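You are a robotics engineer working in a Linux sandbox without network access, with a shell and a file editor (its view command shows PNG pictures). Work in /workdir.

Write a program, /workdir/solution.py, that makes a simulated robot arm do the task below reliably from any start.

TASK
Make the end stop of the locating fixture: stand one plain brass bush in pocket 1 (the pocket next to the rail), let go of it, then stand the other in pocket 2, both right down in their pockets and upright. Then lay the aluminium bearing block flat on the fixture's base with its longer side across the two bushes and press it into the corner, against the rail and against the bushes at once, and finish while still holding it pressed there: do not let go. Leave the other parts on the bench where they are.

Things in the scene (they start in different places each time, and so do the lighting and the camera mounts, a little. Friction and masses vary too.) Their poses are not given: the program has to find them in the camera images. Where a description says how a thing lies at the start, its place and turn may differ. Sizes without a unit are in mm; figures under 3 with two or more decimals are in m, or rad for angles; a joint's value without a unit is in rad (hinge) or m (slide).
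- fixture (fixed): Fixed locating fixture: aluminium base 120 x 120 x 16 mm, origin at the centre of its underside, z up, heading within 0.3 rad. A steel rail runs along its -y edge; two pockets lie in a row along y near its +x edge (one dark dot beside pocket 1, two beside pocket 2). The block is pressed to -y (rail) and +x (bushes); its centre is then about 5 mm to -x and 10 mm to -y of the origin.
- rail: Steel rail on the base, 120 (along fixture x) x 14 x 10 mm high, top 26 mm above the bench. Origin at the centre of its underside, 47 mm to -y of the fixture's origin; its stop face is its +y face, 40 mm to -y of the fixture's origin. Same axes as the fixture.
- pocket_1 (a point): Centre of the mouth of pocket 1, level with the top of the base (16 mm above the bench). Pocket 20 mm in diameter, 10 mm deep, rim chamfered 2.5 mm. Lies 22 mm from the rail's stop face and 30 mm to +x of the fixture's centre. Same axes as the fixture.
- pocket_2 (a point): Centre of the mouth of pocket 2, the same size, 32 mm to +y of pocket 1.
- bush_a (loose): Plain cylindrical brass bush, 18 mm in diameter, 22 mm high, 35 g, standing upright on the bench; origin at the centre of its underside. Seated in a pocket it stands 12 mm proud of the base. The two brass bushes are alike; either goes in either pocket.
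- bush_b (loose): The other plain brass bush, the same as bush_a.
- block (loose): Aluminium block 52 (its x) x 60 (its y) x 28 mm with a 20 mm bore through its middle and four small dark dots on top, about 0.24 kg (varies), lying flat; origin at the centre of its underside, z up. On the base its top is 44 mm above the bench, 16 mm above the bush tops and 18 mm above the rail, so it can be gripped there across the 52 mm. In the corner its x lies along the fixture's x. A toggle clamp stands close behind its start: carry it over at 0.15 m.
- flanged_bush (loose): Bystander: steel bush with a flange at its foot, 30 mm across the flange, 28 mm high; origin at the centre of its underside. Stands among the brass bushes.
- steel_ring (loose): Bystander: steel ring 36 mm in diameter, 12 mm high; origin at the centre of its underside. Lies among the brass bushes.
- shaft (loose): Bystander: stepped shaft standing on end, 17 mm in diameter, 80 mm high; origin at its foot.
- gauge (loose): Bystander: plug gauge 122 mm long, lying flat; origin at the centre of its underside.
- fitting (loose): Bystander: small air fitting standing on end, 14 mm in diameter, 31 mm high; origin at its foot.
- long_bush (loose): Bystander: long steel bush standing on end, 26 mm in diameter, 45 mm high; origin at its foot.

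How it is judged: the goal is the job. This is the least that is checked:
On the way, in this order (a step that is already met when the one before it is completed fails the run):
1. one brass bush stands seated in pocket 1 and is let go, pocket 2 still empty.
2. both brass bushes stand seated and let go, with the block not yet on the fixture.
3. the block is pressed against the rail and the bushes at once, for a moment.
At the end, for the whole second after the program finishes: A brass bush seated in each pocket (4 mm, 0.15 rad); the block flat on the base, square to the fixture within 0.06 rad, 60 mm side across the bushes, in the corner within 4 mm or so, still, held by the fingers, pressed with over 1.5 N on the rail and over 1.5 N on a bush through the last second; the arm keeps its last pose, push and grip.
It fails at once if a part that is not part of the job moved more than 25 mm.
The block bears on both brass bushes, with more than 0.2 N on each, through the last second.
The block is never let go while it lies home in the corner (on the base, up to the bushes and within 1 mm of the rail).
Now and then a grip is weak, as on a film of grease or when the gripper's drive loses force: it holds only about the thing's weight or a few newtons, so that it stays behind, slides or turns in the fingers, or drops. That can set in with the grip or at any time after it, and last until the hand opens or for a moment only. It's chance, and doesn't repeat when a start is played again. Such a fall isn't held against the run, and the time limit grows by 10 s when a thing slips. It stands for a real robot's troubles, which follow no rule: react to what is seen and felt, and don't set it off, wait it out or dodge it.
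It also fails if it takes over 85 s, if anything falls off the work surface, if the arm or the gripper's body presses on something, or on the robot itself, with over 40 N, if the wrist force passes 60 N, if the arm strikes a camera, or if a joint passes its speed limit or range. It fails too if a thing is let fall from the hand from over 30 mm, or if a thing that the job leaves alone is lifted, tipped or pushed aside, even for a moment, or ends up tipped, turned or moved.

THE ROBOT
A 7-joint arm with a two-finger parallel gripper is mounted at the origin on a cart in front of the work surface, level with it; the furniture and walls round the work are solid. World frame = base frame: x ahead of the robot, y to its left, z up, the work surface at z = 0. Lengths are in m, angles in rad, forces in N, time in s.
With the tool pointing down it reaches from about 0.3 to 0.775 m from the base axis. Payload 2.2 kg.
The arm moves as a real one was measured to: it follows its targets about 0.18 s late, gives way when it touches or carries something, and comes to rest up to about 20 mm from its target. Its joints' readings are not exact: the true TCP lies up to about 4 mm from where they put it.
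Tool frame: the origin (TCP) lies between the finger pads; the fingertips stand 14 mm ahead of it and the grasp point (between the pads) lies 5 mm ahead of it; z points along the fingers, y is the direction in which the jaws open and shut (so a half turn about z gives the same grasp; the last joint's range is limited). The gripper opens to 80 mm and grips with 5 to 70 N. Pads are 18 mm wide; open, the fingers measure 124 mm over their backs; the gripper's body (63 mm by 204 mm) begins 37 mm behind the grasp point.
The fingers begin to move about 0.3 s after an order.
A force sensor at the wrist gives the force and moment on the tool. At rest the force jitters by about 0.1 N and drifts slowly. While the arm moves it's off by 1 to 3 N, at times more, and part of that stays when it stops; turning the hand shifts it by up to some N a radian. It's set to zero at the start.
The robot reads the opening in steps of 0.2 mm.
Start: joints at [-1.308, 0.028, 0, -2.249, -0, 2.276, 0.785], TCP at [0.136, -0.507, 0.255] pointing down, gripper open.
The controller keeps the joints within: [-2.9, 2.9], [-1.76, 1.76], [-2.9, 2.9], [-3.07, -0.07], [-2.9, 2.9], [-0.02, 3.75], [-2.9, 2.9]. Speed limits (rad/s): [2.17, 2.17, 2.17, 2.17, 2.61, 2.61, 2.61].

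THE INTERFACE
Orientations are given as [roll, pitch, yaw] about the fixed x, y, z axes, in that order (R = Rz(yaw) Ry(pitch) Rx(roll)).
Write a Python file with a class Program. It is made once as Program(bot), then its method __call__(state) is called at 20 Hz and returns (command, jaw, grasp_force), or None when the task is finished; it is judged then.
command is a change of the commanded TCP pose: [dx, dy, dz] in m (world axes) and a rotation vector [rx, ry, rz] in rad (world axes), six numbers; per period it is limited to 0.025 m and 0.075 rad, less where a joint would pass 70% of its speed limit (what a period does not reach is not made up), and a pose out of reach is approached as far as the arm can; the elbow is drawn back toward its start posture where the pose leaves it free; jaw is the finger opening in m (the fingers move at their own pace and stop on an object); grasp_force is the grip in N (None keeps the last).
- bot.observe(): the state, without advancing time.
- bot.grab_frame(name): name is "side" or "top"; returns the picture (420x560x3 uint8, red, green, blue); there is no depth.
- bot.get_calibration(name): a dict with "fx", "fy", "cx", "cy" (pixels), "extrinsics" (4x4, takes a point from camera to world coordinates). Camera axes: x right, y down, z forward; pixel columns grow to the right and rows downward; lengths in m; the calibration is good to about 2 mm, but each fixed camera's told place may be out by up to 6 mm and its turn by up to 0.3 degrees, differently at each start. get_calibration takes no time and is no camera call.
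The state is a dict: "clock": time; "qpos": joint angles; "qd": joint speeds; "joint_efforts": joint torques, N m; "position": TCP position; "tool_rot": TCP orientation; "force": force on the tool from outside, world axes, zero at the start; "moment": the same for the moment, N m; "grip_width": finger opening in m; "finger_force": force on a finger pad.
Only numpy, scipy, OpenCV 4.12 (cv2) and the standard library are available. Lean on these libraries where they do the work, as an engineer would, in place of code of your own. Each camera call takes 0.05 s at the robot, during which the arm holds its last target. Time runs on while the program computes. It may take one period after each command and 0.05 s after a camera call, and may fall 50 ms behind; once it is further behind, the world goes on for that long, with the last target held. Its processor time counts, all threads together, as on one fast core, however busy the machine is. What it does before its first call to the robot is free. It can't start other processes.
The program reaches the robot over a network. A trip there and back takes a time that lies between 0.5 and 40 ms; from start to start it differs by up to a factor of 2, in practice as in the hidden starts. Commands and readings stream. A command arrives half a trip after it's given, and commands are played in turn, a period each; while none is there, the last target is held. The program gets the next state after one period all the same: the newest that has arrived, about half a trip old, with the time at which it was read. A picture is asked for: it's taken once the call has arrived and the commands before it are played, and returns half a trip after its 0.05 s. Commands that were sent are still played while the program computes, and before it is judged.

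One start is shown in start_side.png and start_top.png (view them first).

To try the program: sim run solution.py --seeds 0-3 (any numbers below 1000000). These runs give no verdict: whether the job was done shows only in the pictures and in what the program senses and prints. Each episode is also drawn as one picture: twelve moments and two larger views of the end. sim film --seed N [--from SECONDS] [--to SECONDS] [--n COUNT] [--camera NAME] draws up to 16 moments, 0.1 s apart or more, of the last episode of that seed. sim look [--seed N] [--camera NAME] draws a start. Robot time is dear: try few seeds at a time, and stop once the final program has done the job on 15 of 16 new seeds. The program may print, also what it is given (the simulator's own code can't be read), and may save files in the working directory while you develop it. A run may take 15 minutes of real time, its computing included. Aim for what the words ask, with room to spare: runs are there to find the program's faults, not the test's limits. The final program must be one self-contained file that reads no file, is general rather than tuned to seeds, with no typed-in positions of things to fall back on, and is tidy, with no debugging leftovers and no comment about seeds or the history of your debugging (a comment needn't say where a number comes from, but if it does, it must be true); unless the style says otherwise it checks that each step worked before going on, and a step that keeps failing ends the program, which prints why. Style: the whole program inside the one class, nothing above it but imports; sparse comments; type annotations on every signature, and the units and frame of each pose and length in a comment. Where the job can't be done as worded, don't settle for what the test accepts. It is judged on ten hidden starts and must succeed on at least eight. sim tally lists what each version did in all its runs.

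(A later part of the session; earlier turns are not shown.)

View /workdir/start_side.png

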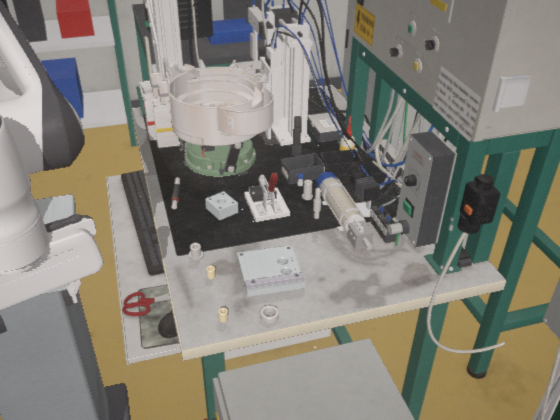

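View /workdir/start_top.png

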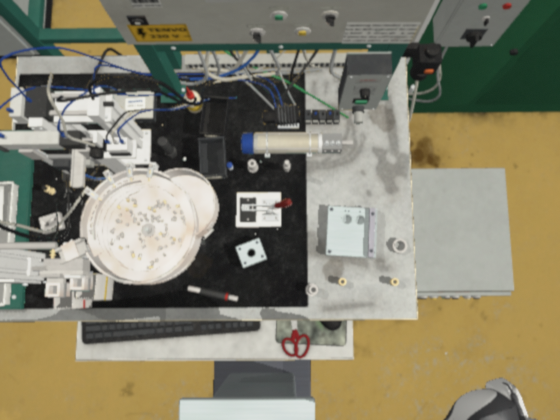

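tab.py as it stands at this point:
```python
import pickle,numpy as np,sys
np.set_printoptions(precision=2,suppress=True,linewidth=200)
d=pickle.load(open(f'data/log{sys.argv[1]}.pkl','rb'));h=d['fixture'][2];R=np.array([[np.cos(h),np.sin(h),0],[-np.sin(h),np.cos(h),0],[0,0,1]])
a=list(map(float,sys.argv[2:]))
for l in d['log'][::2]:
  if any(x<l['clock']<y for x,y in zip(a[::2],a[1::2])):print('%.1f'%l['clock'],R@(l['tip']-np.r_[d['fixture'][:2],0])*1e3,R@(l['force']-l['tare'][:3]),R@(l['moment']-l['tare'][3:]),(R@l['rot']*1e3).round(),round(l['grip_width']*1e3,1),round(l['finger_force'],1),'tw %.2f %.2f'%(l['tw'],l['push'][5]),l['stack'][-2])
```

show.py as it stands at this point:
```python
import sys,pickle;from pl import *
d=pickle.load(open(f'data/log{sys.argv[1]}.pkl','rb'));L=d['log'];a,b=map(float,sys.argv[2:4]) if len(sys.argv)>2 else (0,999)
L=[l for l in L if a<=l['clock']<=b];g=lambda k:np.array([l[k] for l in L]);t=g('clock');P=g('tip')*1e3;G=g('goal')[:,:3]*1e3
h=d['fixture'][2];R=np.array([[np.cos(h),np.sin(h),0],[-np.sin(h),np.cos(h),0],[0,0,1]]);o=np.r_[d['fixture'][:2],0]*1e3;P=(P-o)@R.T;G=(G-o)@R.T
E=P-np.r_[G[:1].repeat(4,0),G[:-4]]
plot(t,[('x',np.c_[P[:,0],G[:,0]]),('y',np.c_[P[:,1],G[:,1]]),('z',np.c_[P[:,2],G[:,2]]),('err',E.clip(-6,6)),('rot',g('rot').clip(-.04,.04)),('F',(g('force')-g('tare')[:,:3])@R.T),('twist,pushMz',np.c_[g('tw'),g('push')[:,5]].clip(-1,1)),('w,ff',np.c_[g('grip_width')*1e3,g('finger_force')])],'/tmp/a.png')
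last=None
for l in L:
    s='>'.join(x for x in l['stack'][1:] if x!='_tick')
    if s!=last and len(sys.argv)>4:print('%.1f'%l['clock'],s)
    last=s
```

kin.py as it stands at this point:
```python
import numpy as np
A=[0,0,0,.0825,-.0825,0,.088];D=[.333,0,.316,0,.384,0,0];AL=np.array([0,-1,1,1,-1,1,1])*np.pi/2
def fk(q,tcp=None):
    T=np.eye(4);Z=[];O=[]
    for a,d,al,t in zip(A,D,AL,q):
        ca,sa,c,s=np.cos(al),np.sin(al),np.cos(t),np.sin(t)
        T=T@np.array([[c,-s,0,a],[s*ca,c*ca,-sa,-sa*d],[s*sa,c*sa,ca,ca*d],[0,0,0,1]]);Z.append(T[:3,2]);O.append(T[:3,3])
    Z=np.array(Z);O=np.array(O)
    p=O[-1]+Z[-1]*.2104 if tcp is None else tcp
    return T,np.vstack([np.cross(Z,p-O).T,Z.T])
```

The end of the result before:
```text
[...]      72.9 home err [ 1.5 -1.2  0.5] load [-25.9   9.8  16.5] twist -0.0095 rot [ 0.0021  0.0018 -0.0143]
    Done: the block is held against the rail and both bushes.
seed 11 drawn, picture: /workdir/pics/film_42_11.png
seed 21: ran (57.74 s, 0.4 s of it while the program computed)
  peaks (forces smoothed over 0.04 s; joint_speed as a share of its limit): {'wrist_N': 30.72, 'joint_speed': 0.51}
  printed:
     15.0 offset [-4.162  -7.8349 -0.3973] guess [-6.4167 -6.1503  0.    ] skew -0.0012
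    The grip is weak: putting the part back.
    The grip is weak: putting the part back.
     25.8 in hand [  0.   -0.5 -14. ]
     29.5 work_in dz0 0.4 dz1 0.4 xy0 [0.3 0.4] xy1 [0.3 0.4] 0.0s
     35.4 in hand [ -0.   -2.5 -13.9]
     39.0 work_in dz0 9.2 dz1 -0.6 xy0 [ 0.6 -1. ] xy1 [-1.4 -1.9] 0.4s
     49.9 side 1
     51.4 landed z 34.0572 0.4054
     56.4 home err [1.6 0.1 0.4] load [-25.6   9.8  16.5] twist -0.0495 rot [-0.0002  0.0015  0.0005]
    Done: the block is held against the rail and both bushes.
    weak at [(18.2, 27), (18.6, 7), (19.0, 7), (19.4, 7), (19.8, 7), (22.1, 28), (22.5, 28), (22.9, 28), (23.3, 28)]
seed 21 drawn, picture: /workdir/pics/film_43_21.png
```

```bash
cd /workdir; python3 tab.py 9 10.5 16 | cut -c1-100,120-; for s in 1 8; do python3 tab.py $s 13.2 14.2| cut -c1-100;echo; done;  python3 tab.py 11 46.5 56 | cut -c1-140; python3 show.py 3 52 85
```

View /tmp/a.png

```text
10.5 [-45.4  -30.76  22.41] [-0.    0.67 -0.32] [ 0.09 -0.04 -0.01] [6. 7. 4.] 0.5 0.3 tw -0.09 0.00
10.6 [-45.52 -30.26  23.63] [ 0.08  0.06 -0.64] [-0.04 -0.02 -0.01] [5. 6. 5.] 0.5 0.0 tw -0.01 0.00
10.7 [-44.9  -29.05  26.7 ] [ 0.18 -0.21 -0.87] [-0.04 -0.02  0.01] [4. 4. 6.] 0.5 0.0 tw 0.02 0.00 
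10.8 [-44.04 -27.26  31.05] [ 0.47  0.2  -0.33] [-0.04 -0.07 -0.  ] [ 3. -0.  8.] 0.5 0.0 tw 0.00 0.
10.9 [-43.92 -25.11  34.45] [ 1.03 -0.67  0.25] [-0.05 -0.08 -0.  ] [-0. -7.  9.] 0.5 0.0 tw 0.04 0.
11.0 [-46.45 -21.28  35.03] [ 0.7  -0.32 -0.35] [-0.06 -0.05 -0.01] [ -3. -12.   9.] 0.5 0.0 tw 0.01
11.1 [-51.53 -14.73  33.59] [0.42 0.18 0.7 ] [-0.06 -0.03  0.01] [ -3. -12.   9.] 0.5 0.0 tw 0.00 0.
11.2 [-58.28  -5.64  31.61] [ 0.57 -0.34 -0.75] [-0.04 -0.02  0.01] [ -3. -12.   9.] 0.5 0.0 tw 0.02
11.3 [-65.74   4.54  30.22] [ 0.21 -0.05 -0.48] [ 0.   -0.01  0.01] [ -2. -11.   9.] 0.5 0.0 tw 0.00
11.4 [-72.72  13.65  29.92] [ 0.36  0.36 -0.42] [0.02 0.01 0.01] [ -2. -11.   9.] 0.5 0.0 tw 0.00 0.
11.5 [-78.06  19.79  30.26] [-0.15  0.14  0.17] [0.06 0.03 0.01] [ -1. -10.  10.] 0.5 0.0 tw -0.02 0
11.6 [-80.06  21.59  29.02] [ 0.76 -0.45  0.14] [-0.03 -0.14 -0.  ] [-0. -7.  9.] 0.5 0.0 tw -0.00 0
11.7 [-81.5   20.79  27.05] [ 0.01  0.02 -0.52] [-0.01 -0.03  0.  ] [-0. -4.  7.] 0.5 0.0 tw 0.02 0.
11.8 [-83.18  19.51  24.19] [ 0.11  0.38 -0.27] [-0.04 -0.02 -0.  ] [-1. -1.  5.] 0.5 0.0 tw -0.02 0
11.9 [-84.42  18.75  21.51] [ 0.05 -0.39 -0.19] [-0.02 -0.02  0.01] [-1.  1.  3.] 0.5 0.0 tw 0.03 0.
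12.0 [-85.03  18.63  20.13] [ 0.38 -0.37 -0.29] [-0.01 -0.03  0.01] [-1.  2.  2.] 0.5 0.0 tw 0.02 0.
12.1 [-85.05  18.82  19.94] [-0.12  0.26  0.17] [-0.   -0.01 -0.  ] [-0.  2.  2.] 0.5 0.0 tw -0.01 0
12.2 [-84.75  19.11  19.98] [-0.11  0.06  0.27] [ 0. -0. -0.] [-1.  2.  1.] 0.5 0.0 tw -0.01 0.00 _f
12.3 [-84.45  19.46  19.64] [0.07 0.33 0.45] [ 0.   -0.02 -0.  ] [-1.  1.  1.] 0.5 0.0 tw -0.02 0.00
12.4 [-84.41  19.85  18.42] [-0.21  0.49  0.47] [-0.   -0.01 -0.  ] [-1.  0.  1.] 0.5 0.0 tw -0.04 0
12.5 [-84.65  20.19  16.47] [-0.04  0.2   0.39] [ 0.   -0.01 -0.  ] [-1.  0.  1.] 0.5 0.0 tw -0.03 0
12.6 [-85.05  20.48  14.2 ] [0.03 0.62 0.12] [ 0.   -0.   -0.01] [-1.  0.  1.] 0.5 0.0 tw -0.04 0.00
12.7 [-85.37  20.65  11.98] [0.1  0.39 0.35] [-0.    0.01 -0.01] [-1.  0.  1.] 0.5 0.0 tw -0.04 0.00
12.8 [-85.38  20.68   9.98] [-0.46  0.23  0.08] [-0.   -0.02 -0.01] [-1.  0.  1.] 0.5 0.0 tw -0.01 0
12.9 [-85.45  20.72   9.43] [-0.32  0.11  0.61] [ 0.    0.01 -0.01] [-1.  1.  1.] 0.5 0.0 tw -0.01 0
13.0 [-85.31  20.65   9.52] [ 0.07 -0.07 -0.2 ] [-0.01 -0.01  0.01] [-1.  0.  1.] 0.5 0.0 tw 0.01 0.
13.1 [-85.06  20.53   9.72] [-0.23 -0.01 -0.32] [0.01 0.01 0.02] [-1.  0.  1.] 0.5 0.0 tw 0.02 0.00 
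13.2 [-83.79  20.11  10.78] [-0.34 -0.67 -0.38] [0.   0.01 0.  ] [-1.  1.  1.] 0.5 0.0 tw 0.05 0.00 
13.3 [-81.82  19.8   12.24] [ 0.01 -0.36 -0.51] [-0.   -0.03 -0.  ] [-1.  1.  0.] 0.5 0.0 tw 0.04 0.
13.4 [-79.83  19.87  13.58] [-0.48  0.11 -0.58] [-0.01 -0.02  0.  ] [-0.  1.  0.] 0.5 0.0 tw 0.01 0.
13.5 [-78.01  20.24  14.73] [ 0.02  0.21 -0.72] [-0.   -0.01  0.  ] [-0.  0.  0.] 0.5 0.0 tw -0.01 0
13.6 [-76.31  20.67  15.62] [-0.    0.39 -0.69] [-0.   -0.01  0.  ] [-0.  0.  0.] 0.5 0.0 tw -0.02 0
13.7 [-74.55  20.99  15.96] [ 0.13  0.11 -0.69] [ 0.01 -0.    0.  ] [-0. -0.  0.] 0.5 0.0 tw -0.02 0
13.8 [-73.09  21.17  15.79] [-3.97 -0.22  3.8 ] [-0.09  0.85  0.01] [0. 1. 0.] 0.5 2.4 tw 0.05 0.00 
13.9 [-72.09  20.95  16.04] [-0.17 -0.03 -0.36] [-0.01 -0.   -0.  ] [ 1.  2. -0.] 0.5 0.0 tw 0.01 0.
14.0 [-70.77  20.81  16.  ] [-0.74  0.42 -0.35] [ 0.04  0.08 -0.  ] [ 1.  3. -0.] 0.5 0.0 tw 0.07 0.
14.1 [-69.13  20.67  15.92] [-1.93  0.87  0.83] [0.12 0.33 0.01] [ 1.  4. -0.] 0.5 0.3 tw 0.01 0.00 
14.2 [-67.34  20.48  15.87] [-5.56  2.13  6.29] [0.49 1.04 0.02] [ 1.  4. -0.] 0.5 3.4 tw 0.01 0.00 
14.3 [-65.66  20.34  15.87] [-5.69  2.3   6.29] [0.49 1.09 0.02] [ 1.  4. -0.] 0.5 3.5 tw 0.00 0.00 
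14.4 [-64.11  20.24  15.93] [-1.16  0.07  0.75] [0.02 0.26 0.03] [ 1.  5. -0.] 0.5 0.2 tw 0.02 0.00 
14.5 [-62.48  20.09  16.05] [-0.25  0.17 -0.52] [0.05 0.11 0.01] [ 1.  5. -0.] 0.5 0.0 tw 0.01 0.00 
13.2 [-85.25 -14.02   9.26] [ 0.03 -0.18 -0.01] [ 0. -0. -0.] [-1.  0.  0.] 0.5 0.0 tw 0.00 0.00 _fe
13.3 [-85.14 -14.11   9.36] [ 0.02  0.24 -0.35] [0.01 0.01 0.  ] [-1.  0.  0.] 0.5 0.0 tw -0.02 0.00
13.4 [-84.12 -14.     9.93] [-0.39 -0.25 -0.47] [-0.01  0.03  0.01] [ 0.  0. -0.] 0.5 0.0 tw 0.01 0.
13.5 [-81.72 -13.53  11.13] [ 0.06  0.11 -0.36] [-0.    0.   -0.01] [ 1. -0.  1.] 0.5 0.0 tw -0.00 0
13.6 [-79.12 -12.98  12.39] [-0.22 -0.09 -0.65] [-0.02 -0.01 -0.  ] [ 1. -0.  3.] 0.5 0.0 tw 0.00 0.
13.7 [-76.95 -12.6   13.48] [-0.21  0.13 -0.77] [-0.   -0.01  0.01] [ 1. -1.  6.] 0.5 0.0 tw -0.00 0
13.8 [-75.21 -12.45  14.45] [ 0.34 -0.28 -1.04] [-0.01  0.    0.  ] [ 1. -1.  8.] 0.5 0.0 tw 0.01 0.
13.9 [-73.62 -12.51  15.18] [-0.23  0.27 -0.7 ] [-0.01  0.01  0.  ] [ 1. -1.  9.] 0.5 0.0 tw -0.01 0
14.0 [-72.98 -12.65  15.14] [-1.31  0.43 -0.15] [0.09 0.24 0.01] [ 2.  1. 10.] 0.5 0.5 tw -0.03 0.00
14.1 [-72.9  -12.77  15.04] [-2.59  1.16  1.2 ] [0.23 0.54 0.02] [4. 4. 9.] 0.5 1.3 tw -0.08 0.00 _f

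13.2 [-80.57  44.04  10.72] [-0.22 -0.26 -0.77] [ 0.01 -0.    0.  ] [-0.  2.  1.] 0.5 0.0 tw 0.03 0.
13.3 [-78.35  44.04  11.93] [ 0.11  0.06 -0.44] [-0.   -0.01  0.01] [0. 2. 0.] 0.5 0.0 tw -0.02 0.00
13.4 [-76.28  44.38  12.95] [-0.26 -0.27 -0.02] [ 0.   -0.01  0.01] [ 0.  1. -0.] 0.5 0.0 tw 0.05 0.
13.5 [-74.44  44.86  13.82] [-0.04 -0.78 -0.1 ] [-0.01  0.    0.01] [ 0.  1. -0.] 0.5 0.0 tw 0.06 0.
13.6 [-72.74  45.32  14.5 ] [-3.04 -2.04 -0.63] [-0.48  0.78 -0.02] [ 0.  0. -0.] 0.5 2.1 tw 0.14 0.
13.7 [-72.82  45.32  14.42] [-2.86 -0.07  0.88] [-0.06  0.5  -0.01] [ 2.  3. -1.] 0.5 1.2 tw 0.12 0.
13.8 [-74.4   45.29  14.43] [-3.67  0.32  1.94] [ 0.03  0.72 -0.  ] [ 3.  6. -2.] 0.5 1.8 tw 0.15 0.
13.9 [-74.39  45.29  14.45] [-4.26  0.29  2.29] [0.02 0.87 0.01] [ 4.  8. -2.] 0.5 2.1 tw 0.20 0.00 
14.0 [-74.52  45.29  14.52] [-1.34  0.15 -0.4 ] [-0.03  0.23  0.  ] [ 3.  6. -2.] 0.5 0.6 tw 0.10 0.
14.1 [-74.81  45.36  14.69] [-0.5   0.29 -0.09] [ 0.   -0.03 -0.  ] [-2. -4. -2.] 0.5 0.0 tw -0.00 0

46.5 [ -2.94 -12.48  34.58] [-14.46   5.63   7.  ] [1.36 3.33 0.11] [ -0.  -3. -17.] 51.3 65.0 tw 0.01 -0.16 _press_home
46.6 [ -2.87 -12.49  34.61] [-15.68   5.76   7.64] [1.38 3.62 0.07] [ -0.  -3. -17.] 51.3 65.0 tw -0.05 -0.17 _press_home
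46.7 [ -2.79 -12.49  34.63] [-16.83   5.84   8.07] [1.42 3.9  0.08] [  1.  -3. -17.] 51.3 65.0 tw -0.06 -0.19 _press_home
46.8 [ -2.71 -12.49  34.64] [-18.32   5.97   8.6 ] [1.42 4.18 0.1 ] [  1.  -3. -17.] 51.3 65.0 tw -0.05 -0.21 _press_home
46.9 [ -2.63 -12.48  34.66] [-19.82   5.7    9.41] [1.36 4.48 0.19] [  1.  -3. -17.] 51.3 65.0 tw 0.00 -0.22 _press_home
47.0 [ -2.56 -12.5   34.69] [-20.93   5.74  10.1 ] [1.39 4.74 0.21] [  1.  -2. -18.] 51.3 65.0 tw 0.03 -0.21 _press_home
47.1 [ -2.49 -12.51  34.72] [-22.03   5.88  11.17] [1.44 4.98 0.2 ] [ -0.  -0. -17.] 51.3 65.0 tw 0.02 -0.20 _press_home
47.2 [ -2.45 -12.5   34.72] [-22.81   6.02  11.92] [1.43 5.15 0.14] [ -0.   1. -17.] 51.3 65.0 tw -0.03 -0.20 _press_home
47.3 [ -2.41 -12.5   34.72] [-23.73   5.82  12.79] [1.41 5.32 0.13] [ -1.   2. -17.] 51.3 65.0 tw -0.06 -0.22 _press_home
47.4 [ -2.39 -12.49  34.72] [-24.15   5.69  13.2 ] [1.38 5.42 0.18] [ -1.   2. -17.] 51.3 65.0 tw -0.03 -0.24 _press_home
47.5 [ -2.37 -12.49  34.7 ] [-24.74   5.82  14.07] [1.39 5.53 0.23] [ -1.   2. -18.] 51.3 65.0 tw 0.02 -0.24 _press_home
47.6 [ -2.37 -12.49  34.7 ] [-24.88   5.85  14.24] [1.4  5.57 0.22] [ -1.   2. -18.] 51.3 65.0 tw 0.02 -0.23 _press_home
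47.7 [ -2.37 -12.5   34.69] [-25.2    5.94  14.86] [1.42 5.64 0.21] [ -0.   2. -18.] 51.3 65.0 tw 0.01 -0.23 _press_home
47.8 [ -2.37 -12.55  34.67] [-25.78   7.18  15.79] [1.68 5.78 0.14] [  0.   2. -17.] 51.3 65.0 tw -0.05 -0.23 _press_home
47.9 [ -2.36 -12.59  34.66] [-26.06   8.3   16.54] [1.89 5.86 0.07] [  1.   2. -17.] 51.3 65.0 tw -0.13 -0.23 _press_home
48.0 [ -2.36 -12.62  34.66] [-26.4    8.92  16.98] [2.03 5.92 0.09] [  3.   2. -17.] 51.3 65.0 tw -0.13 -0.23 _press_home
48.1 [ -2.36 -12.64  34.66] [-26.56   9.27  17.37] [2.08 5.95 0.09] [  4.   2. -17.] 51.3 65.0 tw -0.11 -0.23 _press_home
48.2 [ -2.37 -12.65  34.66] [-26.53   9.47  17.5 ] [2.11 5.94 0.07] [  4.   2. -17.] 51.3 65.0 tw -0.14 -0.23 _press_home
48.3 [ -2.36 -12.66  34.66] [-26.62   9.67  17.62] [2.17 5.96 0.05] [  3.   2. -16.] 51.3 65.0 tw -0.16 -0.23 _press_home
48.4 [ -2.37 -12.66  34.66] [-26.56   9.77  17.6 ] [2.18 5.96 0.04] [  3.   2. -16.] 51.3 65.0 tw -0.17 -0.23 _press_home
48.5 [ -2.37 -12.66  34.66] [-26.66   9.83  17.61] [2.17 5.95 0.04] [  3.   2. -16.] 51.3 65.0 tw -0.17 -0.23 _press_home
48.6 [ -2.37 -12.66  34.65] [-26.66   9.72  17.59] [2.19 5.94 0.03] [  3.   2. -16.] 51.3 65.0 tw -0.18 -0.23 _press_home
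48.7 [ -2.37 -12.67  34.66] [-26.64   9.82  17.64] [2.19 5.95 0.02] [  3.   2. -16.] 51.3 65.0 tw -0.19 -0.23 _press_home
48.8 [ -2.37 -12.66  34.65] [-26.63   9.74  17.63] [2.18 5.95 0.03] [  3.   2. -16.] 51.3 65.0 tw -0.18 0.00 _move
48.9 [ -2.99 -12.37  34.59] [-9.    3.48  6.74] [0.8  2.1  0.05] [  4.   7. -15.] 51.5 65.0 tw -0.08 0.00 _move
49.0 [ -3.62 -12.01  34.51] [-0.33 -0.66  1.44] [-0.08  0.23  0.01] [  2.   7. -11.] 51.5 65.0 tw -0.02 0.00 _move
49.1 [ -4.4  -11.08  34.22] [ 1.   -0.7   2.08] [-0.14 -0.11 -0.01] [-1. -0. -7.] 51.5 65.0 tw -0.00 0.00 _move
49.2 [-6.26 -8.17 34.09] [ 1.06 -0.91  2.46] [-0.11 -0.03  0.  ] [-2. -6. -4.] 51.5 65.0 tw -0.00 0.00 _move
49.3 [-9.62 -3.75 34.12] [ 0.11 -0.71  2.  ] [-0.04  0.02  0.  ] [-2. -7. -2.] 51.5 65.0 tw 0.00 0.00 _settle
49.4 [-12.78   0.14  34.1 ] [ 0.5  -0.42  1.34] [-0.01 -0.02 -0.01] [-2. -6. -1.] 51.5 65.0 tw -0.00 0.00 _settle
49.5 [-14.72   1.94  34.16] [ 0.33 -0.21  1.23] [ 0.01 -0.03  0.01] [-1. -4.  1.] 51.5 65.0 tw 0.00 0.00 _settle
49.6 [-15.49   2.1   34.18] [ 0.25 -0.35  1.11] [-0.03 -0.03 -0.01] [-1. -3.  1.] 51.5 65.0 tw 0.01 0.00 _release
49.7 [-15.6    2.1   34.19] [ 0.28 -0.4   1.11] [-0.02 -0.04  0.  ] [-1. -3.  1.] 51.5 65.0 tw 0.00 0.00 _release
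49.8 [-15.6    2.1   34.19] [ 0.25 -0.23  1.09] [-0.01 -0.04 -0.  ] [-1. -3.  1.] 51.5 65.0 tw 0.00 0.00 _release
49.9 [-15.63   2.09  34.2 ] [ 0.31 -0.19  1.99] [0.02 0.   0.  ] [-1. -3.  1.] 53.1 0.0 tw 0.00 0.00 _release
50.0 [-15.8    1.88  34.66] [0.05 0.03 2.21] [ 0.02  0.01 -0.  ] [-1. -1.  1.] 61.5 0.0 tw -0.00 0.00 _release
50.1 [-15.93   1.26  35.27] [ 0.49 -0.28  1.97] [ 0.02 -0.01 -0.  ] [-1. -0. -0.] 65.4 0.0 tw 0.00 0.00 _settle
50.2 [-16.04   0.43  35.46] [ 0.51 -0.42  2.1 ] [ 0.   -0.01  0.  ] [-1.  0. -2.] 65.8 0.0 tw -0.00 0.00 _settle
50.3 [-16.09  -0.31  35.45] [ 0.43 -0.5   2.  ] [0.01 0.   0.  ] [-1.  0. -3.] 66.1 0.0 tw 0.00 0.00 _settle
50.4 [-16.1   -0.64  35.45] [ 0.42 -0.3   1.96] [ 0.    0.01 -0.01] [-1.  0. -4.] 66.1 0.0 tw -0.01 0.00 _move
50.5 [-16.11  -0.55  35.45] [ 0.56 -0.12  2.18] [ 0.01 -0.02 -0.01] [-0.  0. -4.] 66.1 0.0 tw -0.01 0.00 _move
50.6 [-16.35  -0.55  35.3 ] [ 0.3  -0.06  1.9 ] [ 0.03  0.01 -0.01] [-0.  4. -4.] 66.1 0.0 tw -0.00 0.00 _move
50.7 [-15.45  -1.73  35.28] [ 0.64 -0.44  2.1 ] [ 0.03 -0.    0.  ] [ 0.  6. -6.] 66.1 0.0 tw 0.00 0.00 _move
50.8 [-14.1   -3.92  35.15] [ 0.   -0.47  1.75] [ 0.01 -0.02  0.01] [ 0.  6. -9.] 66.1 0.0 tw 0.01 0.00 _wait
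50.9 [-13.58  -5.72  34.67] [ 0.46 -0.44  2.28] [-0.01 -0.03 -0.  ] [  0.   6. -10.] 66.1 0.0 tw 0.00 0.00 _wait
51.0 [-13.77  -6.41  34.06] [ 0.28 -0.47  1.87] [-0.01  0.01 -0.  ] [ 0.  6. -9.] 66.1 0.0 tw 0.00 0.00 _wait
51.1 [-13.15  -6.28  33.66] [ 0.09 -0.3   2.  ] [ 0.01 -0.01  0.01] [-0.  3. -7.] 66.1 0.0 tw 0.01 0.00 _grasp
51.2 [-12.67  -5.81  33.34] [-0.15 -0.45  2.25] [ 0.01 -0.02  0.  ] [ 0.  0. -5.] 66.1 0.0 tw 0.00 0.00 _grasp
51.3 [-12.34  -5.4   33.32] [ 0.11 -0.37  2.01] [ 0.01  0.   -0.  ] [ 1. -1. -4.] 66.1 0.0 tw 0.00 0.00 _grasp
51.4 [-12.1   -5.24  33.42] [ 0.27 -0.33  2.01] [ 0.02 -0.01 -0.01] [ 1. -2. -2.] 64.5 0.0 tw -0.00 0.00 _grasp
51.5 [-12.12  -5.23  33.4 ] [-0.32 -0.56  1.97] [-0.    0.12 -0.01] [ 1. -2. -1.] 56.1 0.2 tw -0.00 0.00 _grasp
51.6 [-12.17  -5.23  33.36] [ 0.04 -0.36  2.47] [ 0.02  0.06 -0.01] [ 1. -2. -1.] 51.5 65.0 tw 0.00 0.00 _grasp
51.7 [-12.17  -5.23  33.36] [ 0.08 -0.33  2.52] [ 0.03  0.02 -0.01] [ 1. -2. -0.] 51.5 65.0 tw -0.01 0.00 _press_home
51.8 [-12.22  -5.24  33.27] [-0.59 -0.14  6.3 ] [ 0.1   0.23 -0.01] [ 1. -2. -0.] 51.5 65.0 tw -0.01 0.00 _press_home
51.9 [-12.24  -5.32  33.25] [-0.03  0.63  6.43] [ 0.25  0.09 -0.  ] [ 1. -2.  0.] 51.5 65.0 tw -0.01 0.00 _press_home
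52.0 [-12.28  -5.98  33.25] [0.06 0.86 6.47] [0.25 0.07 0.  ] [ 1. -2.  1.] 51.5 65.0 tw -0.01 0.00 _press_home
52.1 [-12.37  -7.79  33.25] [0.39 0.67 6.11] [ 0.24  0.08 -0.  ] [ 1. -2. -1.] 51.5 65.0 tw -0.01 0.00 _press_home
52.2 [-12.5  -10.17  33.25] [0.73 0.93 6.57] [ 0.23  0.07 -0.01] [ 0. -2. -2.] 51.5 65.0 tw -0.01 0.00 _press_home
52.3 [-12.62 -12.48  33.26] [0.43 0.82 6.02] [ 0.21  0.06 -0.01] [-0. -2. -3.] 51.5 65.0 tw -0.02 0.00 _press_home
52.4 [-12.77 -14.65  33.28] [0.89 0.8  5.22] [ 0.21  0.02 -0.01] [-1. -2. -3.] 51.5 65.0 tw -0.01 0.00 _press_home
52.5 [-13.03 -16.77  33.28] [0.36 1.01 4.3 ] [ 0.21 -0.1   0.  ] [-2. -1. -4.] 51.5 65.0 tw 0.00 0.00 _press_home
52.6 [-13.19 -18.89  33.3 ] [0.44 0.88 3.94] [ 0.23 -0.11 -0.  ] [-3. -1. -5.] 51.5 65.0 tw -0.00 0.00 _press_home
52.7 [-13.27 -19.35  33.34] [1.28 3.33 2.91] [ 0.79 -0.32 -0.09] [-3. -0. -5.] 51.5 64.9 tw -0.09 0.00 _move
52.8 [-13.23 -19.04  33.44] [ 0.54 -0.4   1.53] [-0.   -0.07 -0.  ] [-3. -0. -5.] 51.5 65.0 tw -0.05 0.00 _move
52.9 [-13.51 -18.56  33.41] [ 0.59 -0.66  1.96] [-0.04 -0.1  -0.02] [-2.  0. -4.] 51.5 65.0 tw -0.00 0.00 _move
53.0 [-13.96 -16.71  33.37] [ 0.47 -1.04  2.26] [-0.09 -0.07 -0.02] [-2. -1. -1.] 51.5 65.0 tw -0.01 0.00 _move
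53.1 [-14.84 -12.18  33.37] [ 0.27 -1.29  1.82] [-0.06  0.02  0.01] [-2. -2.  6.] 51.5 65.0 tw 0.02 0.00 _move
53.2 [-15.87  -5.78  33.37] [ 0.1  -0.72  2.  ] [ 0.01 -0.02 -0.  ] [-2. -2. 13.] 51.5 65.0 tw 0.01 0.00 _move
53.3 [-16.62  -0.22  33.38] [-0.15 -0.36  2.14] [ 0.06 -0.04 -0.01] [-2. -2. 16.] 51.5 65.0 tw 0.00 0.00 _settle
53.4 [-16.83   2.35  33.4 ] [-0.06 -0.25  1.8 ] [ 0.06 -0.04 -0.  ] [-2. -1. 17.] 51.5 65.0 tw -0.00 0.00 _settle
53.5 [-16.83   2.52  33.4 ] [-0.32 -0.63  1.81] [0.02 0.01 0.02] [-2. -1. 16.] 51.5 65.0 tw 0.02 0.00 _release
53.6 [-16.83   2.53  33.4 ] [-0.21 -0.27  1.94] [0.07 0.02 0.01] [-2. -1. 14.] 51.5 65.0 tw 0.02 0.00 _release
53.7 [-16.91   2.53  33.39] [ 0.14 -0.45  2.09] [ 0.08 -0.09  0.  ] [-2. -1. 11.] 51.5 65.0 tw 0.01 0.00 _release
53.8 [-17.12   2.55  33.58] [ 0.1  -0.3   0.79] [ 0.01 -0.05  0.01] [-1.  3.  8.] 51.5 65.0 tw 0.00 0.00 _release
53.9 [-16.88   2.53  34.05] [-0.17 -0.13  1.96] [ 0.02  0.01 -0.  ] [-1.  6.  6.] 57.0 0.0 tw 0.00 0.00 _release
54.0 [-15.82   2.25  34.82] [ 0.2  -0.06  2.26] [ 0.02 -0.02  0.  ] [-1.  5.  5.] 64.5 0.0 tw 0.00 0.00 _release
54.1 [-15.58   1.59  34.99] [ 0.2  -0.21  2.14] [ 0.02  0.01 -0.01] [-1.  4.  3.] 65.8 0.0 tw -0.00 0.00 _settle
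54.2 [-15.49   0.68  35.04] [ 0.17 -0.18  1.84] [ 0.    0.01 -0.  ] [-1.  4.  2.] 66.1 0.0 tw -0.00 0.00 _settle
54.3 [-14.95  -0.22  35.27] [-0.14 -0.02  1.9 ] [ 0.01 -0.01 -0.01] [-2.  1.  0.] 66.1 0.0 tw -0.01 0.00 _move
54.4 [-14.53  -0.8   35.43] [0.15 0.19 1.83] [ 0.01 -0.01 -0.  ] [-2. -1. -1.] 66.1 0.0 tw -0.00 0.00 _move
54.5 [-14.54  -1.33  35.34] [0.25 0.28 2.19] [ 0.02 -0.01  0.01] [-2. -1. -2.] 66.1 0.0 tw -0.00 0.00 _move
54.6 [-15.06  -2.72  34.75] [ 0.54 -0.13  2.2 ] [0.03 0.01 0.  ] [-1.  1. -4.] 66.1 0.0 tw -0.00 0.00 _move
54.7 [-14.91  -5.05  34.3 ] [ 0.53 -0.55  2.2 ] [ 0.02  0.   -0.01] [-1.  3. -8.] 66.1 0.0 tw -0.00 0.00 _wait
54.8 [-14.3   -7.07  34.04] [ 0.37 -0.49  2.34] [-0.01 -0.01  0.  ] [ -1.   3. -12.] 66.1 0.0 tw 0.01 0.00 _wait
54.9 [-14.12  -7.62  33.73] [ 0.35 -0.38  2.16] [-0.01 -0.01  0.  ] [ -1.   3. -12.] 66.1 0.0 tw 0.01 0.00 _wait
55.0 [-14.15  -6.86  33.51] [ 0.5  -0.25  1.89] [ 0.01 -0.01  0.  ] [ -0.   4. -11.] 66.1 0.0 tw 0.00 0.00 _grasp
55.1 [-14.12  -5.74  33.44] [ 0.4  -0.34  1.99] [ 0.01 -0.02  0.  ] [ 1.  4. -8.] 66.1 0.0 tw -0.00 0.00 _grasp
55.2 [-14.09  -5.03  33.44] [ 0.26 -0.01  2.08] [ 0.02 -0.01  0.  ] [ 1.  4. -6.] 66.1 0.0 tw 0.01 0.00 _grasp
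55.3 [-14.06  -4.84  33.45] [ 0.11 -0.09  2.21] [0.01 0.   0.01] [ 2.  4. -4.] 66.1 0.0 tw 0.01 0.00 _grasp
55.4 [-13.62  -4.86  33.57] [ 0.3  -0.43  2.19] [-0. -0.  0.] [ 1.  2. -2.] 60.6 0.0 tw -0.00 0.00 _grasp
55.5 [-13.3   -4.89  33.57] [-0.   -0.2   2.33] [-0.    0.15  0.01] [ 1.  0. -1.] 51.8 64.7 tw 0.01 0.00 _grasp
55.6 [-13.25  -4.89  33.58] [0.25 0.05 2.18] [ 0.06  0.07 -0.  ] [ 1. -0. -1.] 51.5 64.5 tw -0.00 0.00 _press_home
55.7 [-13.28  -4.89  33.53] [0.15 0.02 3.91] [ 0.07  0.16 -0.  ] [ 1. -0. -0.] 51.5 64.5 tw -0.01 0.00 _press_home
55.8 [-13.32  -4.93  33.45] [-0.16  0.91  6.79] [ 0.24  0.27 -0.02] [ 1.  0. -0.] 51.5 64.5 tw -0.03 0.00 _press_home
55.9 [-13.3   -5.27  33.46] [0.35 1.09 6.14] [ 0.26  0.14 -0.02] [1. 0. 0.] 51.5 64.5 tw -0.03 0.00 _press_home
```

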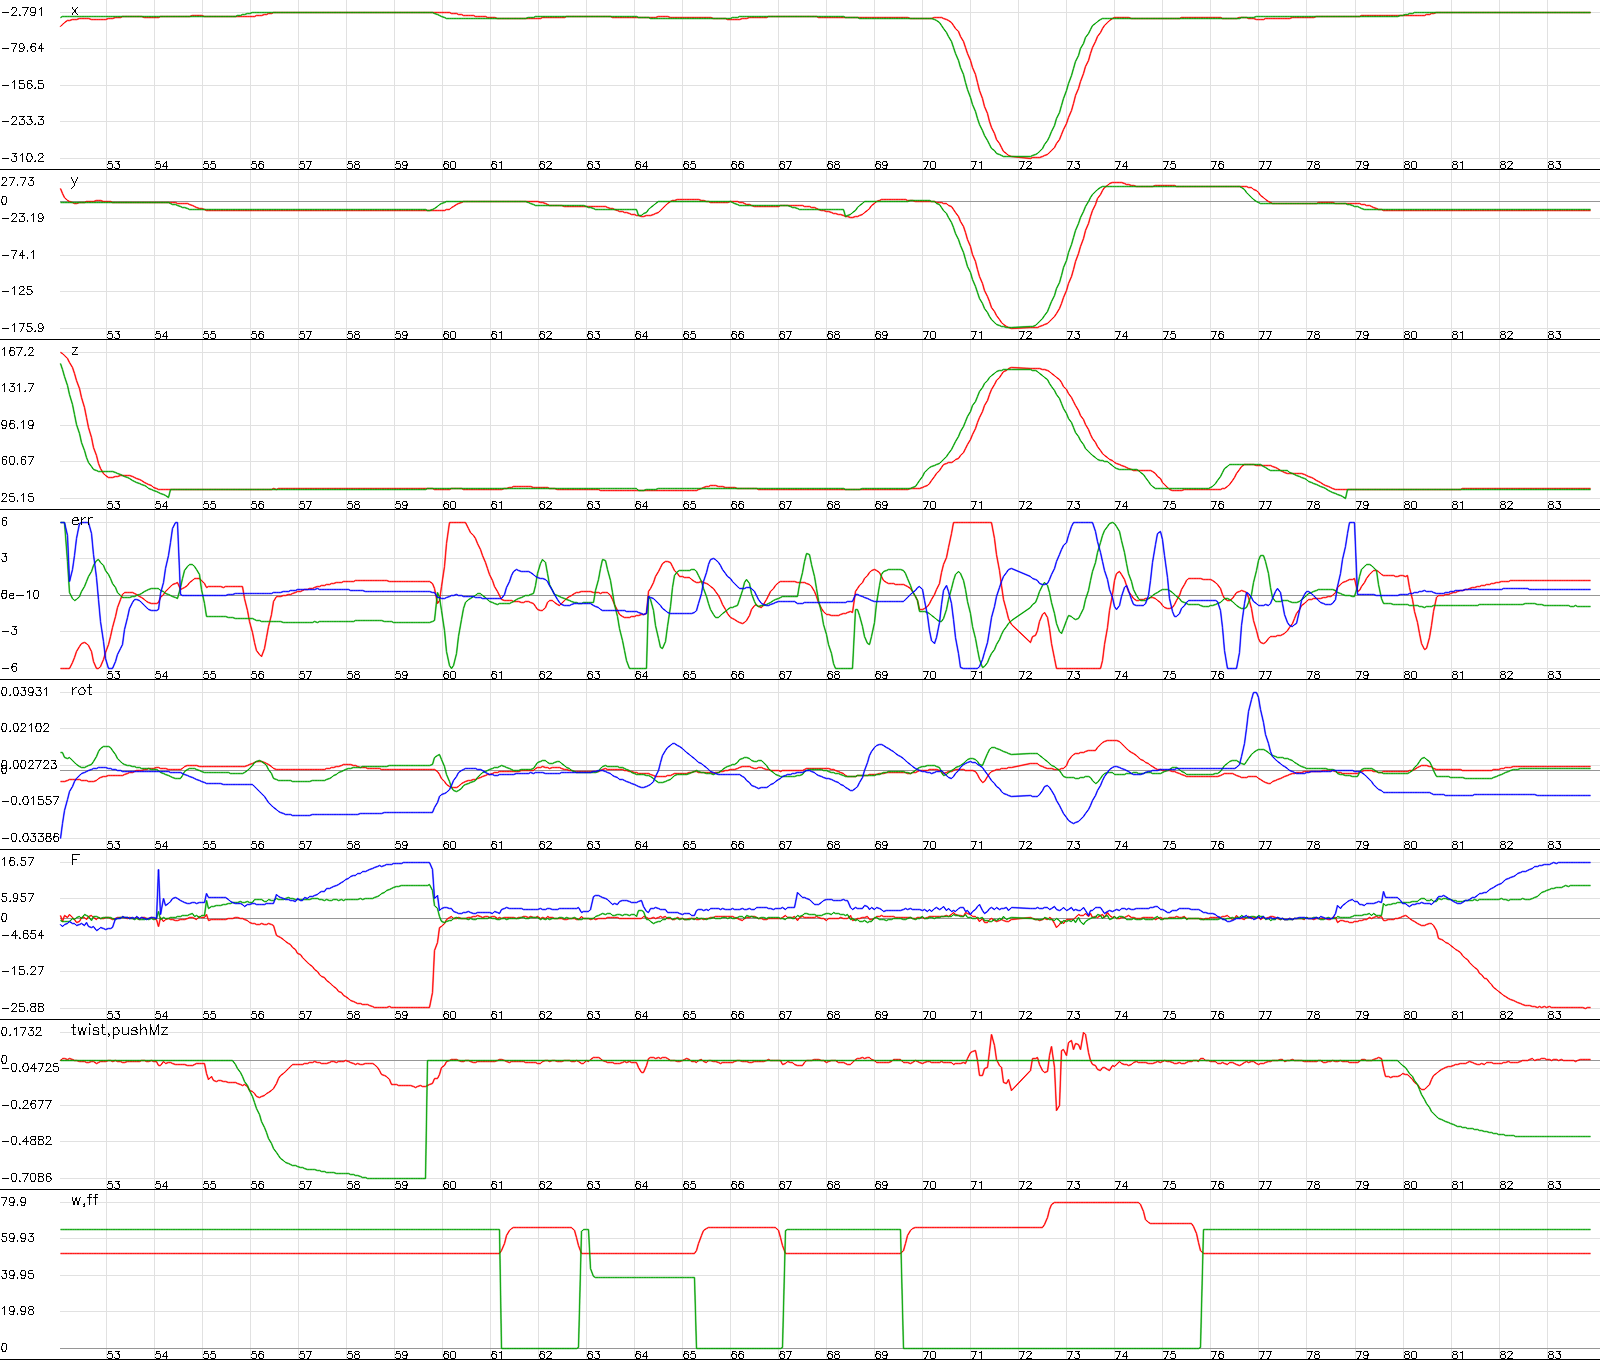

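```bash
cd /workdir; cat > ident.py <<'E'
import pickle,numpy as np,cv2
from kin import *
from scipy.spatial.transform import Rotation as Rot
np.set_printoptions(precision=2,suppress=True,linewidth=200)
Kq=np.array([40,30,50,25,35,25,10]);Kx=np.array([400,400,400,15,15,15])
D=[]
for s in (1,3,8,9,11,21,13,22):
    L=pickle.load(open(f'data/log{s}.pkl','rb'))['log'];g=lambda k:np.array([l[k] for l in L]);t=g('clock');Q=g('qpos');P=g('position');S=g('sent');F=g('force');V=np.gradient(Q,t,axis=0);Ac=np.gradient(V,t,axis=0);R=Rot.from_euler('xyz',g('tool_rot'));E=g('joint_efforts')
    i=abs(V).max(1).argmax();print(s,t[i],V[i],L[i]['stack'])
    for i in range(100,len(t)-3):
        st=L[i]['stack']
        if any(k in st for k in('_press_home','_work_in','_land_block','_leave_corner')) or L[i]['finger_force']>.1 and L[i]['grip_width']<.01 or L[i]['finger_force']>1 and L[i]['grip_width']>.04:continue
        if np.ptp(F[i-6:i+3],axis=0).max()>2 or t[i+2]-t[i-6]>.41:continue
        J=fk(Q[i],P[i])[1];Ji=np.linalg.pinv(J);n=3
        u=np.r_[S[i-n,:3]-P[i],(Rot.from_rotvec(S[i-n,3:])*R[i].inv()).as_rotvec()]
        D.append(np.r_[Kq*(Ji@u)+J.T@(Kx*u),V[i],Ac[i],Q[i],E[i],J.T@J@V[i],s])
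D=np.array(D);T,V,Ac,Q,E,JV=[D[:,7*k:7*k+7] for k in range(6)]
slow=(abs(V).max(1)<.12)&(abs(Ac).max(1)<.35)
ims=[]
for j in range(7):
    k=slow&(abs(V[:,j])>.004);X=np.c_[np.sign(V[k,j]),np.ones(k.sum()),V[k,j],JV[k,j],Ac[k,j],Ac[k,1],Ac[k,3]]
    w=np.linalg.lstsq(X,T[k,j],rcond=None)[0];print(j+1,k.sum(),w,np.std(X@w-T[k,j]).round(2),'per seed',[np.linalg.lstsq(X[D[k,-1]==s][:,:2],(T[k,j]-X[:,2:]@w[2:])[D[k,-1]==s],rcond=None)[0] for s in(1,3,9,11,21)])
    im=np.full((400,400,3),255,np.uint8);cv2.line(im,(0,200),(400,200),(200,)*3)
    for v,tt,q in zip(V[slow,j],T[slow,j],Q[slow,1]):cv2.circle(im,(int(200+v*3000),int(200-tt*50)),1,(255,0,0) if q<.6 else (0,0,255))
    ims.append(im)
cv2.imwrite('/tmp/a.png',np.vstack([np.hstack(ims[:4]),np.hstack(ims[4:]+[ims[0]*0])]))
E
python3 ident.py; python3 -c "
import pickle,numpy as np
np.set_printoptions(precision=2,suppress=True,linewidth=200)
for l in pickle.load(open('/workdir/data/log9.pkl','rb'))['log']:
  if 12.4<l['clock']<14:print('%.2f'%l['clock'],(l['tip']-l['goal'][:3])*1e3,l['trim'][:3]*1e3,l['slip'],l['qd']*100,(l['sent'][:3]-l['position'])*1e3)"
```

View /tmp/a.png

```text
1 20.15 [ 0.03  0.52  0.    0.96 -0.   -0.44  0.08] ['_job', '_seat_bush', '_insert_bush', '_insert_bush', '_travel', '_move', '_tick']
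3 42.3167 [-0.46 -0.15 -0.16  0.08  0.   -0.27 -1.83] ['_job', '_fit_block', '_look_again', '_look_again', '_move', '_tick']
8 35.9333 [-0.06 -0.45 -0.   -0.91  0.    0.44 -0.03] ['_job', '_fit_block', '_fetch_block', '_travel', '_move', '_tick']
9 2.4083 [ 0.23  0.35  0.2   0.22 -0.19  0.11 -0.84] ['_job', '_register_arm', '_register_arm', '_move', '_tick']
11 59.425 [-0.56 -0.43 -0.18 -0.25  0.   -0.25 -1.02] ['_job', '_fit_block', '_look_again', '_look_again', '_move', '_tick']
21 41.9333 [ 0.33 -0.26 -0.21 -0.59  0.19  0.31  1.33] ['_job', '_fit_block', '_fetch_block', '_travel', '_move', '_tick']
13 40.2917 [-0.3   0.59 -0.1   0.79  0.08 -0.22 -1.01] ['_job', '_fit_block', '_fetch_block', '_move', '_tick']
22 52.3167 [ 0.5  -0.22 -0.18 -0.53  0.17  0.31  1.52] ['_job', '_fit_block', '_fetch_block', '_travel', '_move', '_tick']
1 510 [ 0.61 -0.11 -5.68  7.86 -0.53  0.09  0.37] 1.15 per seed [array([0.62, 0.01]), array([ 1.48, -1.81]), array([ 1.09, -0.34]), array([0.65, 0.16]), array([0.39, 0.24])]
2 1074 [ 0.71 -1.51 11.99  8.61  0.94  0.94 -0.55] 0.38 per seed [array([ 0.73, -1.49]), array([ 0.96, -1.91]), array([-0.34, -0.34]), array([ 0.73, -1.44]), array([ 0.61, -1.44])]
3 596 [ 1.15 -0.12 -7.9   1.42  0.53  0.38  2.49] 0.92 per seed [array([ 1.17, -0.07]), array([ 1.43, -0.69]), array([ 0.25, -0.25]), array([ 1.22, -0.04]), array([0.69, 0.13])]
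4 1009 [ 1.44  0.64  4.25  5.65  0.57 -1.18  0.57] 0.38 per seed [array([1.43, 0.78]), array([1.65, 0.11]), array([1.03, 1.03]), array([1.34, 0.76]), array([1.39, 0.6 ])]
5 537 [  0.6   -0.23 -13.14  13.64   0.19   0.36  -0.24] 0.49 per seed [array([ 0.56, -0.17]), array([ 0.45, -0.69]), array([0.25, 0.25]), array([ 0.68, -0.15]), array([ 0.63, -0.11])]
6 1029 [ 0.77  0.28 -1.98  5.96  0.19 -0.24  0.72] 0.2 per seed [array([0.77, 0.33]), array([0.86, 0.13]), array([0.7 , 0.32]), array([0.82, 0.18]), array([0.72, 0.37])]
7 483 [ 0.34 -0.02  8.27  5.47 -0.12  0.25  0.5 ] 0.46 per seed [array([0.35, 0.07]), array([ 0.47, -0.42]), array([0.31, 0.18]), array([0.29, 0.12]), array([ 0.24, -0.01])]
12.41 [-1.02 -0.08  6.42] [0.5  0.08 5.21] [ 1.    1.   -0.99  1.   -0.54  1.    1.  ] [0.44 3.41 0.02 0.12 0.06 3.92 0.63] [ 6.79 -1.89 -6.17]
12.46 [-1.1   0.11  6.51] [0.59 0.07 5.21] [ 1.    1.   -1.    1.   -0.55  1.    1.  ] [ 0.28  4.18  0.02 -0.12  0.23  4.36  0.39] [ 6.94 -2.09 -6.27]
12.51 [-1.23  0.29  6.47] [0.69 0.05 5.21] [ 1.    1.   -1.    1.   -0.56  1.    1.  ] [ 0.26  4.39  0.04 -0.14 -0.15  4.39  0.32] [ 7.17 -2.29 -6.24]
12.56 [-1.41  0.45  6.35] [0.8  0.01 5.21] [ 1.    1.   -1.    1.   -0.57  1.    1.  ] [0.06 4.72 0.01 0.07 0.15 4.59 0.01] [ 7.46 -2.49 -6.13]
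12.61 [-1.61  0.6   6.2 ] [ 0.94 -0.04  5.21] [ 1.    1.   -1.    1.   -0.58  1.    1.  ] [ 0.09  4.83 -0.06  0.21 -0.11  4.34 -0.05] [ 7.78 -2.68 -5.99]
12.66 [-1.8   0.72  6.07] [ 1.08 -0.09  5.21] [ 1.   1.  -1.   1.  -0.6  1.   1. ] [ 0.08  4.77  0.02  0.57 -0.07  3.93  0.07] [ 8.11 -2.85 -5.87]
12.71 [0. 0. 0.] [ 1.08 -0.09  5.21] [ 0.95  1.   -0.95  1.   -0.54  1.    0.97] [0.28 5.02 0.11 1.2  0.03 3.72 0.12] [ 6.29 -2.15  0.2 ]
12.76 [-0.04  0.04 -1.04] [ 1.08 -0.1   5.32] [ 0.89  0.87 -0.91  0.96 -0.49  0.91  0.93] [ 0.07  5.05 -0.25  1.6   0.04  2.93 -0.14] [ 5.99 -2.05  1.87]
12.81 [-0.01  0.03 -2.  ] [ 1.08 -0.1   5.52] [ 0.84  0.63 -0.86  0.88 -0.44  0.75  0.9 ] [-0.19  4.15 -0.04  1.59 -0.05  2.6   0.23] [ 5.34 -1.74  4.07]
12.86 [-0.1   0.09 -2.56] [ 1.08 -0.11  5.77] [ 0.78  0.31 -0.82  0.77 -0.39  0.57  0.86] [ 0.26  0.75  0.12  0.13  0.33  0.03 -0.12] [ 4.63 -1.4   6.19]
12.91 [-0.07  0.07 -2.56] [ 1.08 -0.12  6.03] [ 0.73 -0.   -0.77  0.66 -0.33  0.38  0.82] [-0.02  0.36 -0.03  0.87  0.08 -0.19  0.07] [ 3.81 -1.    7.77]
12.96 [-0.97  0.09 -2.49] [ 1.08 -0.12  6.28] [ 1.    1.   -0.68  1.   -0.3  -1.    1.  ] [ 0.    0.28  0.07  0.42 -0.03  0.09 -0.02] [ 6.66 -1.58  5.47]
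13.01 [-1.93  0.15 -2.46] [ 1.08 -0.12  6.52] [ 1.    1.   -0.59  1.   -0.27 -1.    1.  ] [-0.21  0.1  -0.06  0.07 -0.07  0.1  -0.03] [ 7.66 -1.58  5.69]
13.06 [-2.91  0.21 -2.45] [ 1.08 -0.12  6.75] [ 1.    1.   -0.49  1.   -0.24 -1.    1.  ] [-0.02  0.12  0.07  0.27  0.14 -0.35  0.18] [ 8.68 -1.59  5.91]
13.11 [-3.68  0.17 -2.26] [ 1.08 -0.11  6.96] [ 1.    1.   -0.4   1.   -0.22 -1.    1.  ] [ 0.05  0.01 -0.13  2.9  -0.15 -3.93 -0.02] [ 9.49 -1.47  5.94]
13.16 [-4.2   0.01 -1.83] [ 1.09 -0.08  7.13] [ 1.    1.   -0.31  1.   -0.19 -1.    1.  ] [ 0.14  0.08  0.    5.04  0.18 -5.97  0.23] [10.04 -1.22  5.68]
13.21 [-4.44 -0.2  -1.2 ] [ 1.09 -0.03  7.23] [ 1.    1.   -0.22  1.   -0.17 -1.    1.  ] [ 0.45 -0.13 -0.05  6.07  0.05 -6.3   0.8 ] [10.32 -0.9   5.17]
13.26 [-4.51 -0.39 -0.48] [1.09 0.03 7.27] [ 1.    1.   -0.13  1.   -0.16 -1.    1.  ] [ 0.85  0.01 -0.14  6.21  0.05 -5.94  0.86] [10.43 -0.57  4.5 ]
13.31 [-4.5  -0.5   0.25] [1.1  0.1  7.25] [ 1.    1.   -0.04  1.   -0.15 -1.    1.  ] [ 1.27 -0.07  0.18  6.16  0.51 -5.64  1.15] [10.47 -0.32  3.76]
13.36 [-4.49 -0.52  0.95] [1.1  0.17 7.17] [ 1.    1.    0.05  1.   -0.14 -1.    1.  ] [ 1.49  0.01 -0.17  5.47  0.6  -5.34  1.19] [10.5  -0.18  3.  ]
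13.41 [-4.5  -0.43  1.6 ] [1.11 0.23 7.04] [ 1.    1.    0.13  1.   -0.15 -1.    1.  ] [ 1.76  0.09 -0.04  5.12  0.91 -4.85  1.2 ] [10.55 -0.14  2.23]
13.46 [-4.56 -0.27  2.19] [1.11 0.28 6.86] [ 1.    1.    0.2   1.   -0.16 -1.    1.  ] [ 1.92 -0.07 -0.06  4.68  0.7  -4.26  1.16] [10.64 -0.2   1.47]
13.51 [-4.65 -0.05  2.75] [1.12 0.32 6.63] [ 1.    1.    0.27  1.   -0.18 -1.    1.  ] [ 2.03 -0.04 -0.14  4.41  0.69 -3.87  1.39] [10.76 -0.32  0.7 ]
13.56 [-4.79  0.18  3.24] [1.12 0.33 6.37] [ 1.    1.    0.33  1.   -0.2  -1.    1.  ] [ 2.04  0.38 -0.05  4.58  0.49 -3.89  1.45] [10.93 -0.5  -0.06]
13.61 [-4.92  0.4   3.64] [1.12 0.33 6.07] [ 1.    1.    0.38  1.   -0.23 -1.    1.  ] [ 1.89  1.19 -0.08  4.64  0.4  -3.25  1.32] [11.08 -0.68 -0.74]
13.66 [-5.04  0.59  3.89] [1.12 0.31 5.75] [ 1.    1.    0.43  1.   -0.27 -1.    1.  ] [ 1.72  2.16 -0.09  5.17  0.42 -2.96  1.32] [11.21 -0.85 -1.3 ]
13.71 [-5.13  0.74  3.98] [1.11 0.29 5.42] [ 1.    1.    0.47  1.   -0.31 -1.    1.  ] [ 1.74  2.86  0.    5.75  0.13 -2.74  1.23] [11.32 -1.   -1.71]
13.76 [-5.22  0.86  3.91] [1.11 0.25 5.1 ] [ 1.    1.    0.51  1.   -0.35 -1.    1.  ] [ 1.53  3.8   0.06  6.22  0.04 -2.64  1.18] [11.42 -1.12 -1.96]
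13.81 [-5.66  0.96  3.81] [1.11 0.21 4.79] [ 1.    1.    0.55  1.   -0.39 -1.    1.  ] [-0.5   0.71 -0.13  3.7   0.31 -8.09  0.96] [11.85 -1.23 -2.17]
13.86 [-6.62  0.95  3.98] [1.1  0.17 4.46] [ 1.    1.    0.6   1.   -0.43 -1.    1.  ] [ 0.29  1.49  0.23  4.59 -0.03 -3.66  0.33] [12.8  -1.22 -2.66]
13.91 [-6.67  0.82  4.06] [1.1  0.14 4.13] [ 1.    1.    0.65  1.   -0.47 -1.    1.  ] [ 1.18  4.28  0.17  6.91  0.17 -0.14  0.97] [12.88 -1.09 -3.07]
13.96 [-6.46  0.73  3.87] [1.1  0.13 3.81] [ 1.    1.    0.69  1.   -0.51 -1.    1.  ] [ 1.4   3.7  -0.67  6.49 -0.63 -7.23  1.47] [12.69 -1.   -3.19]
```

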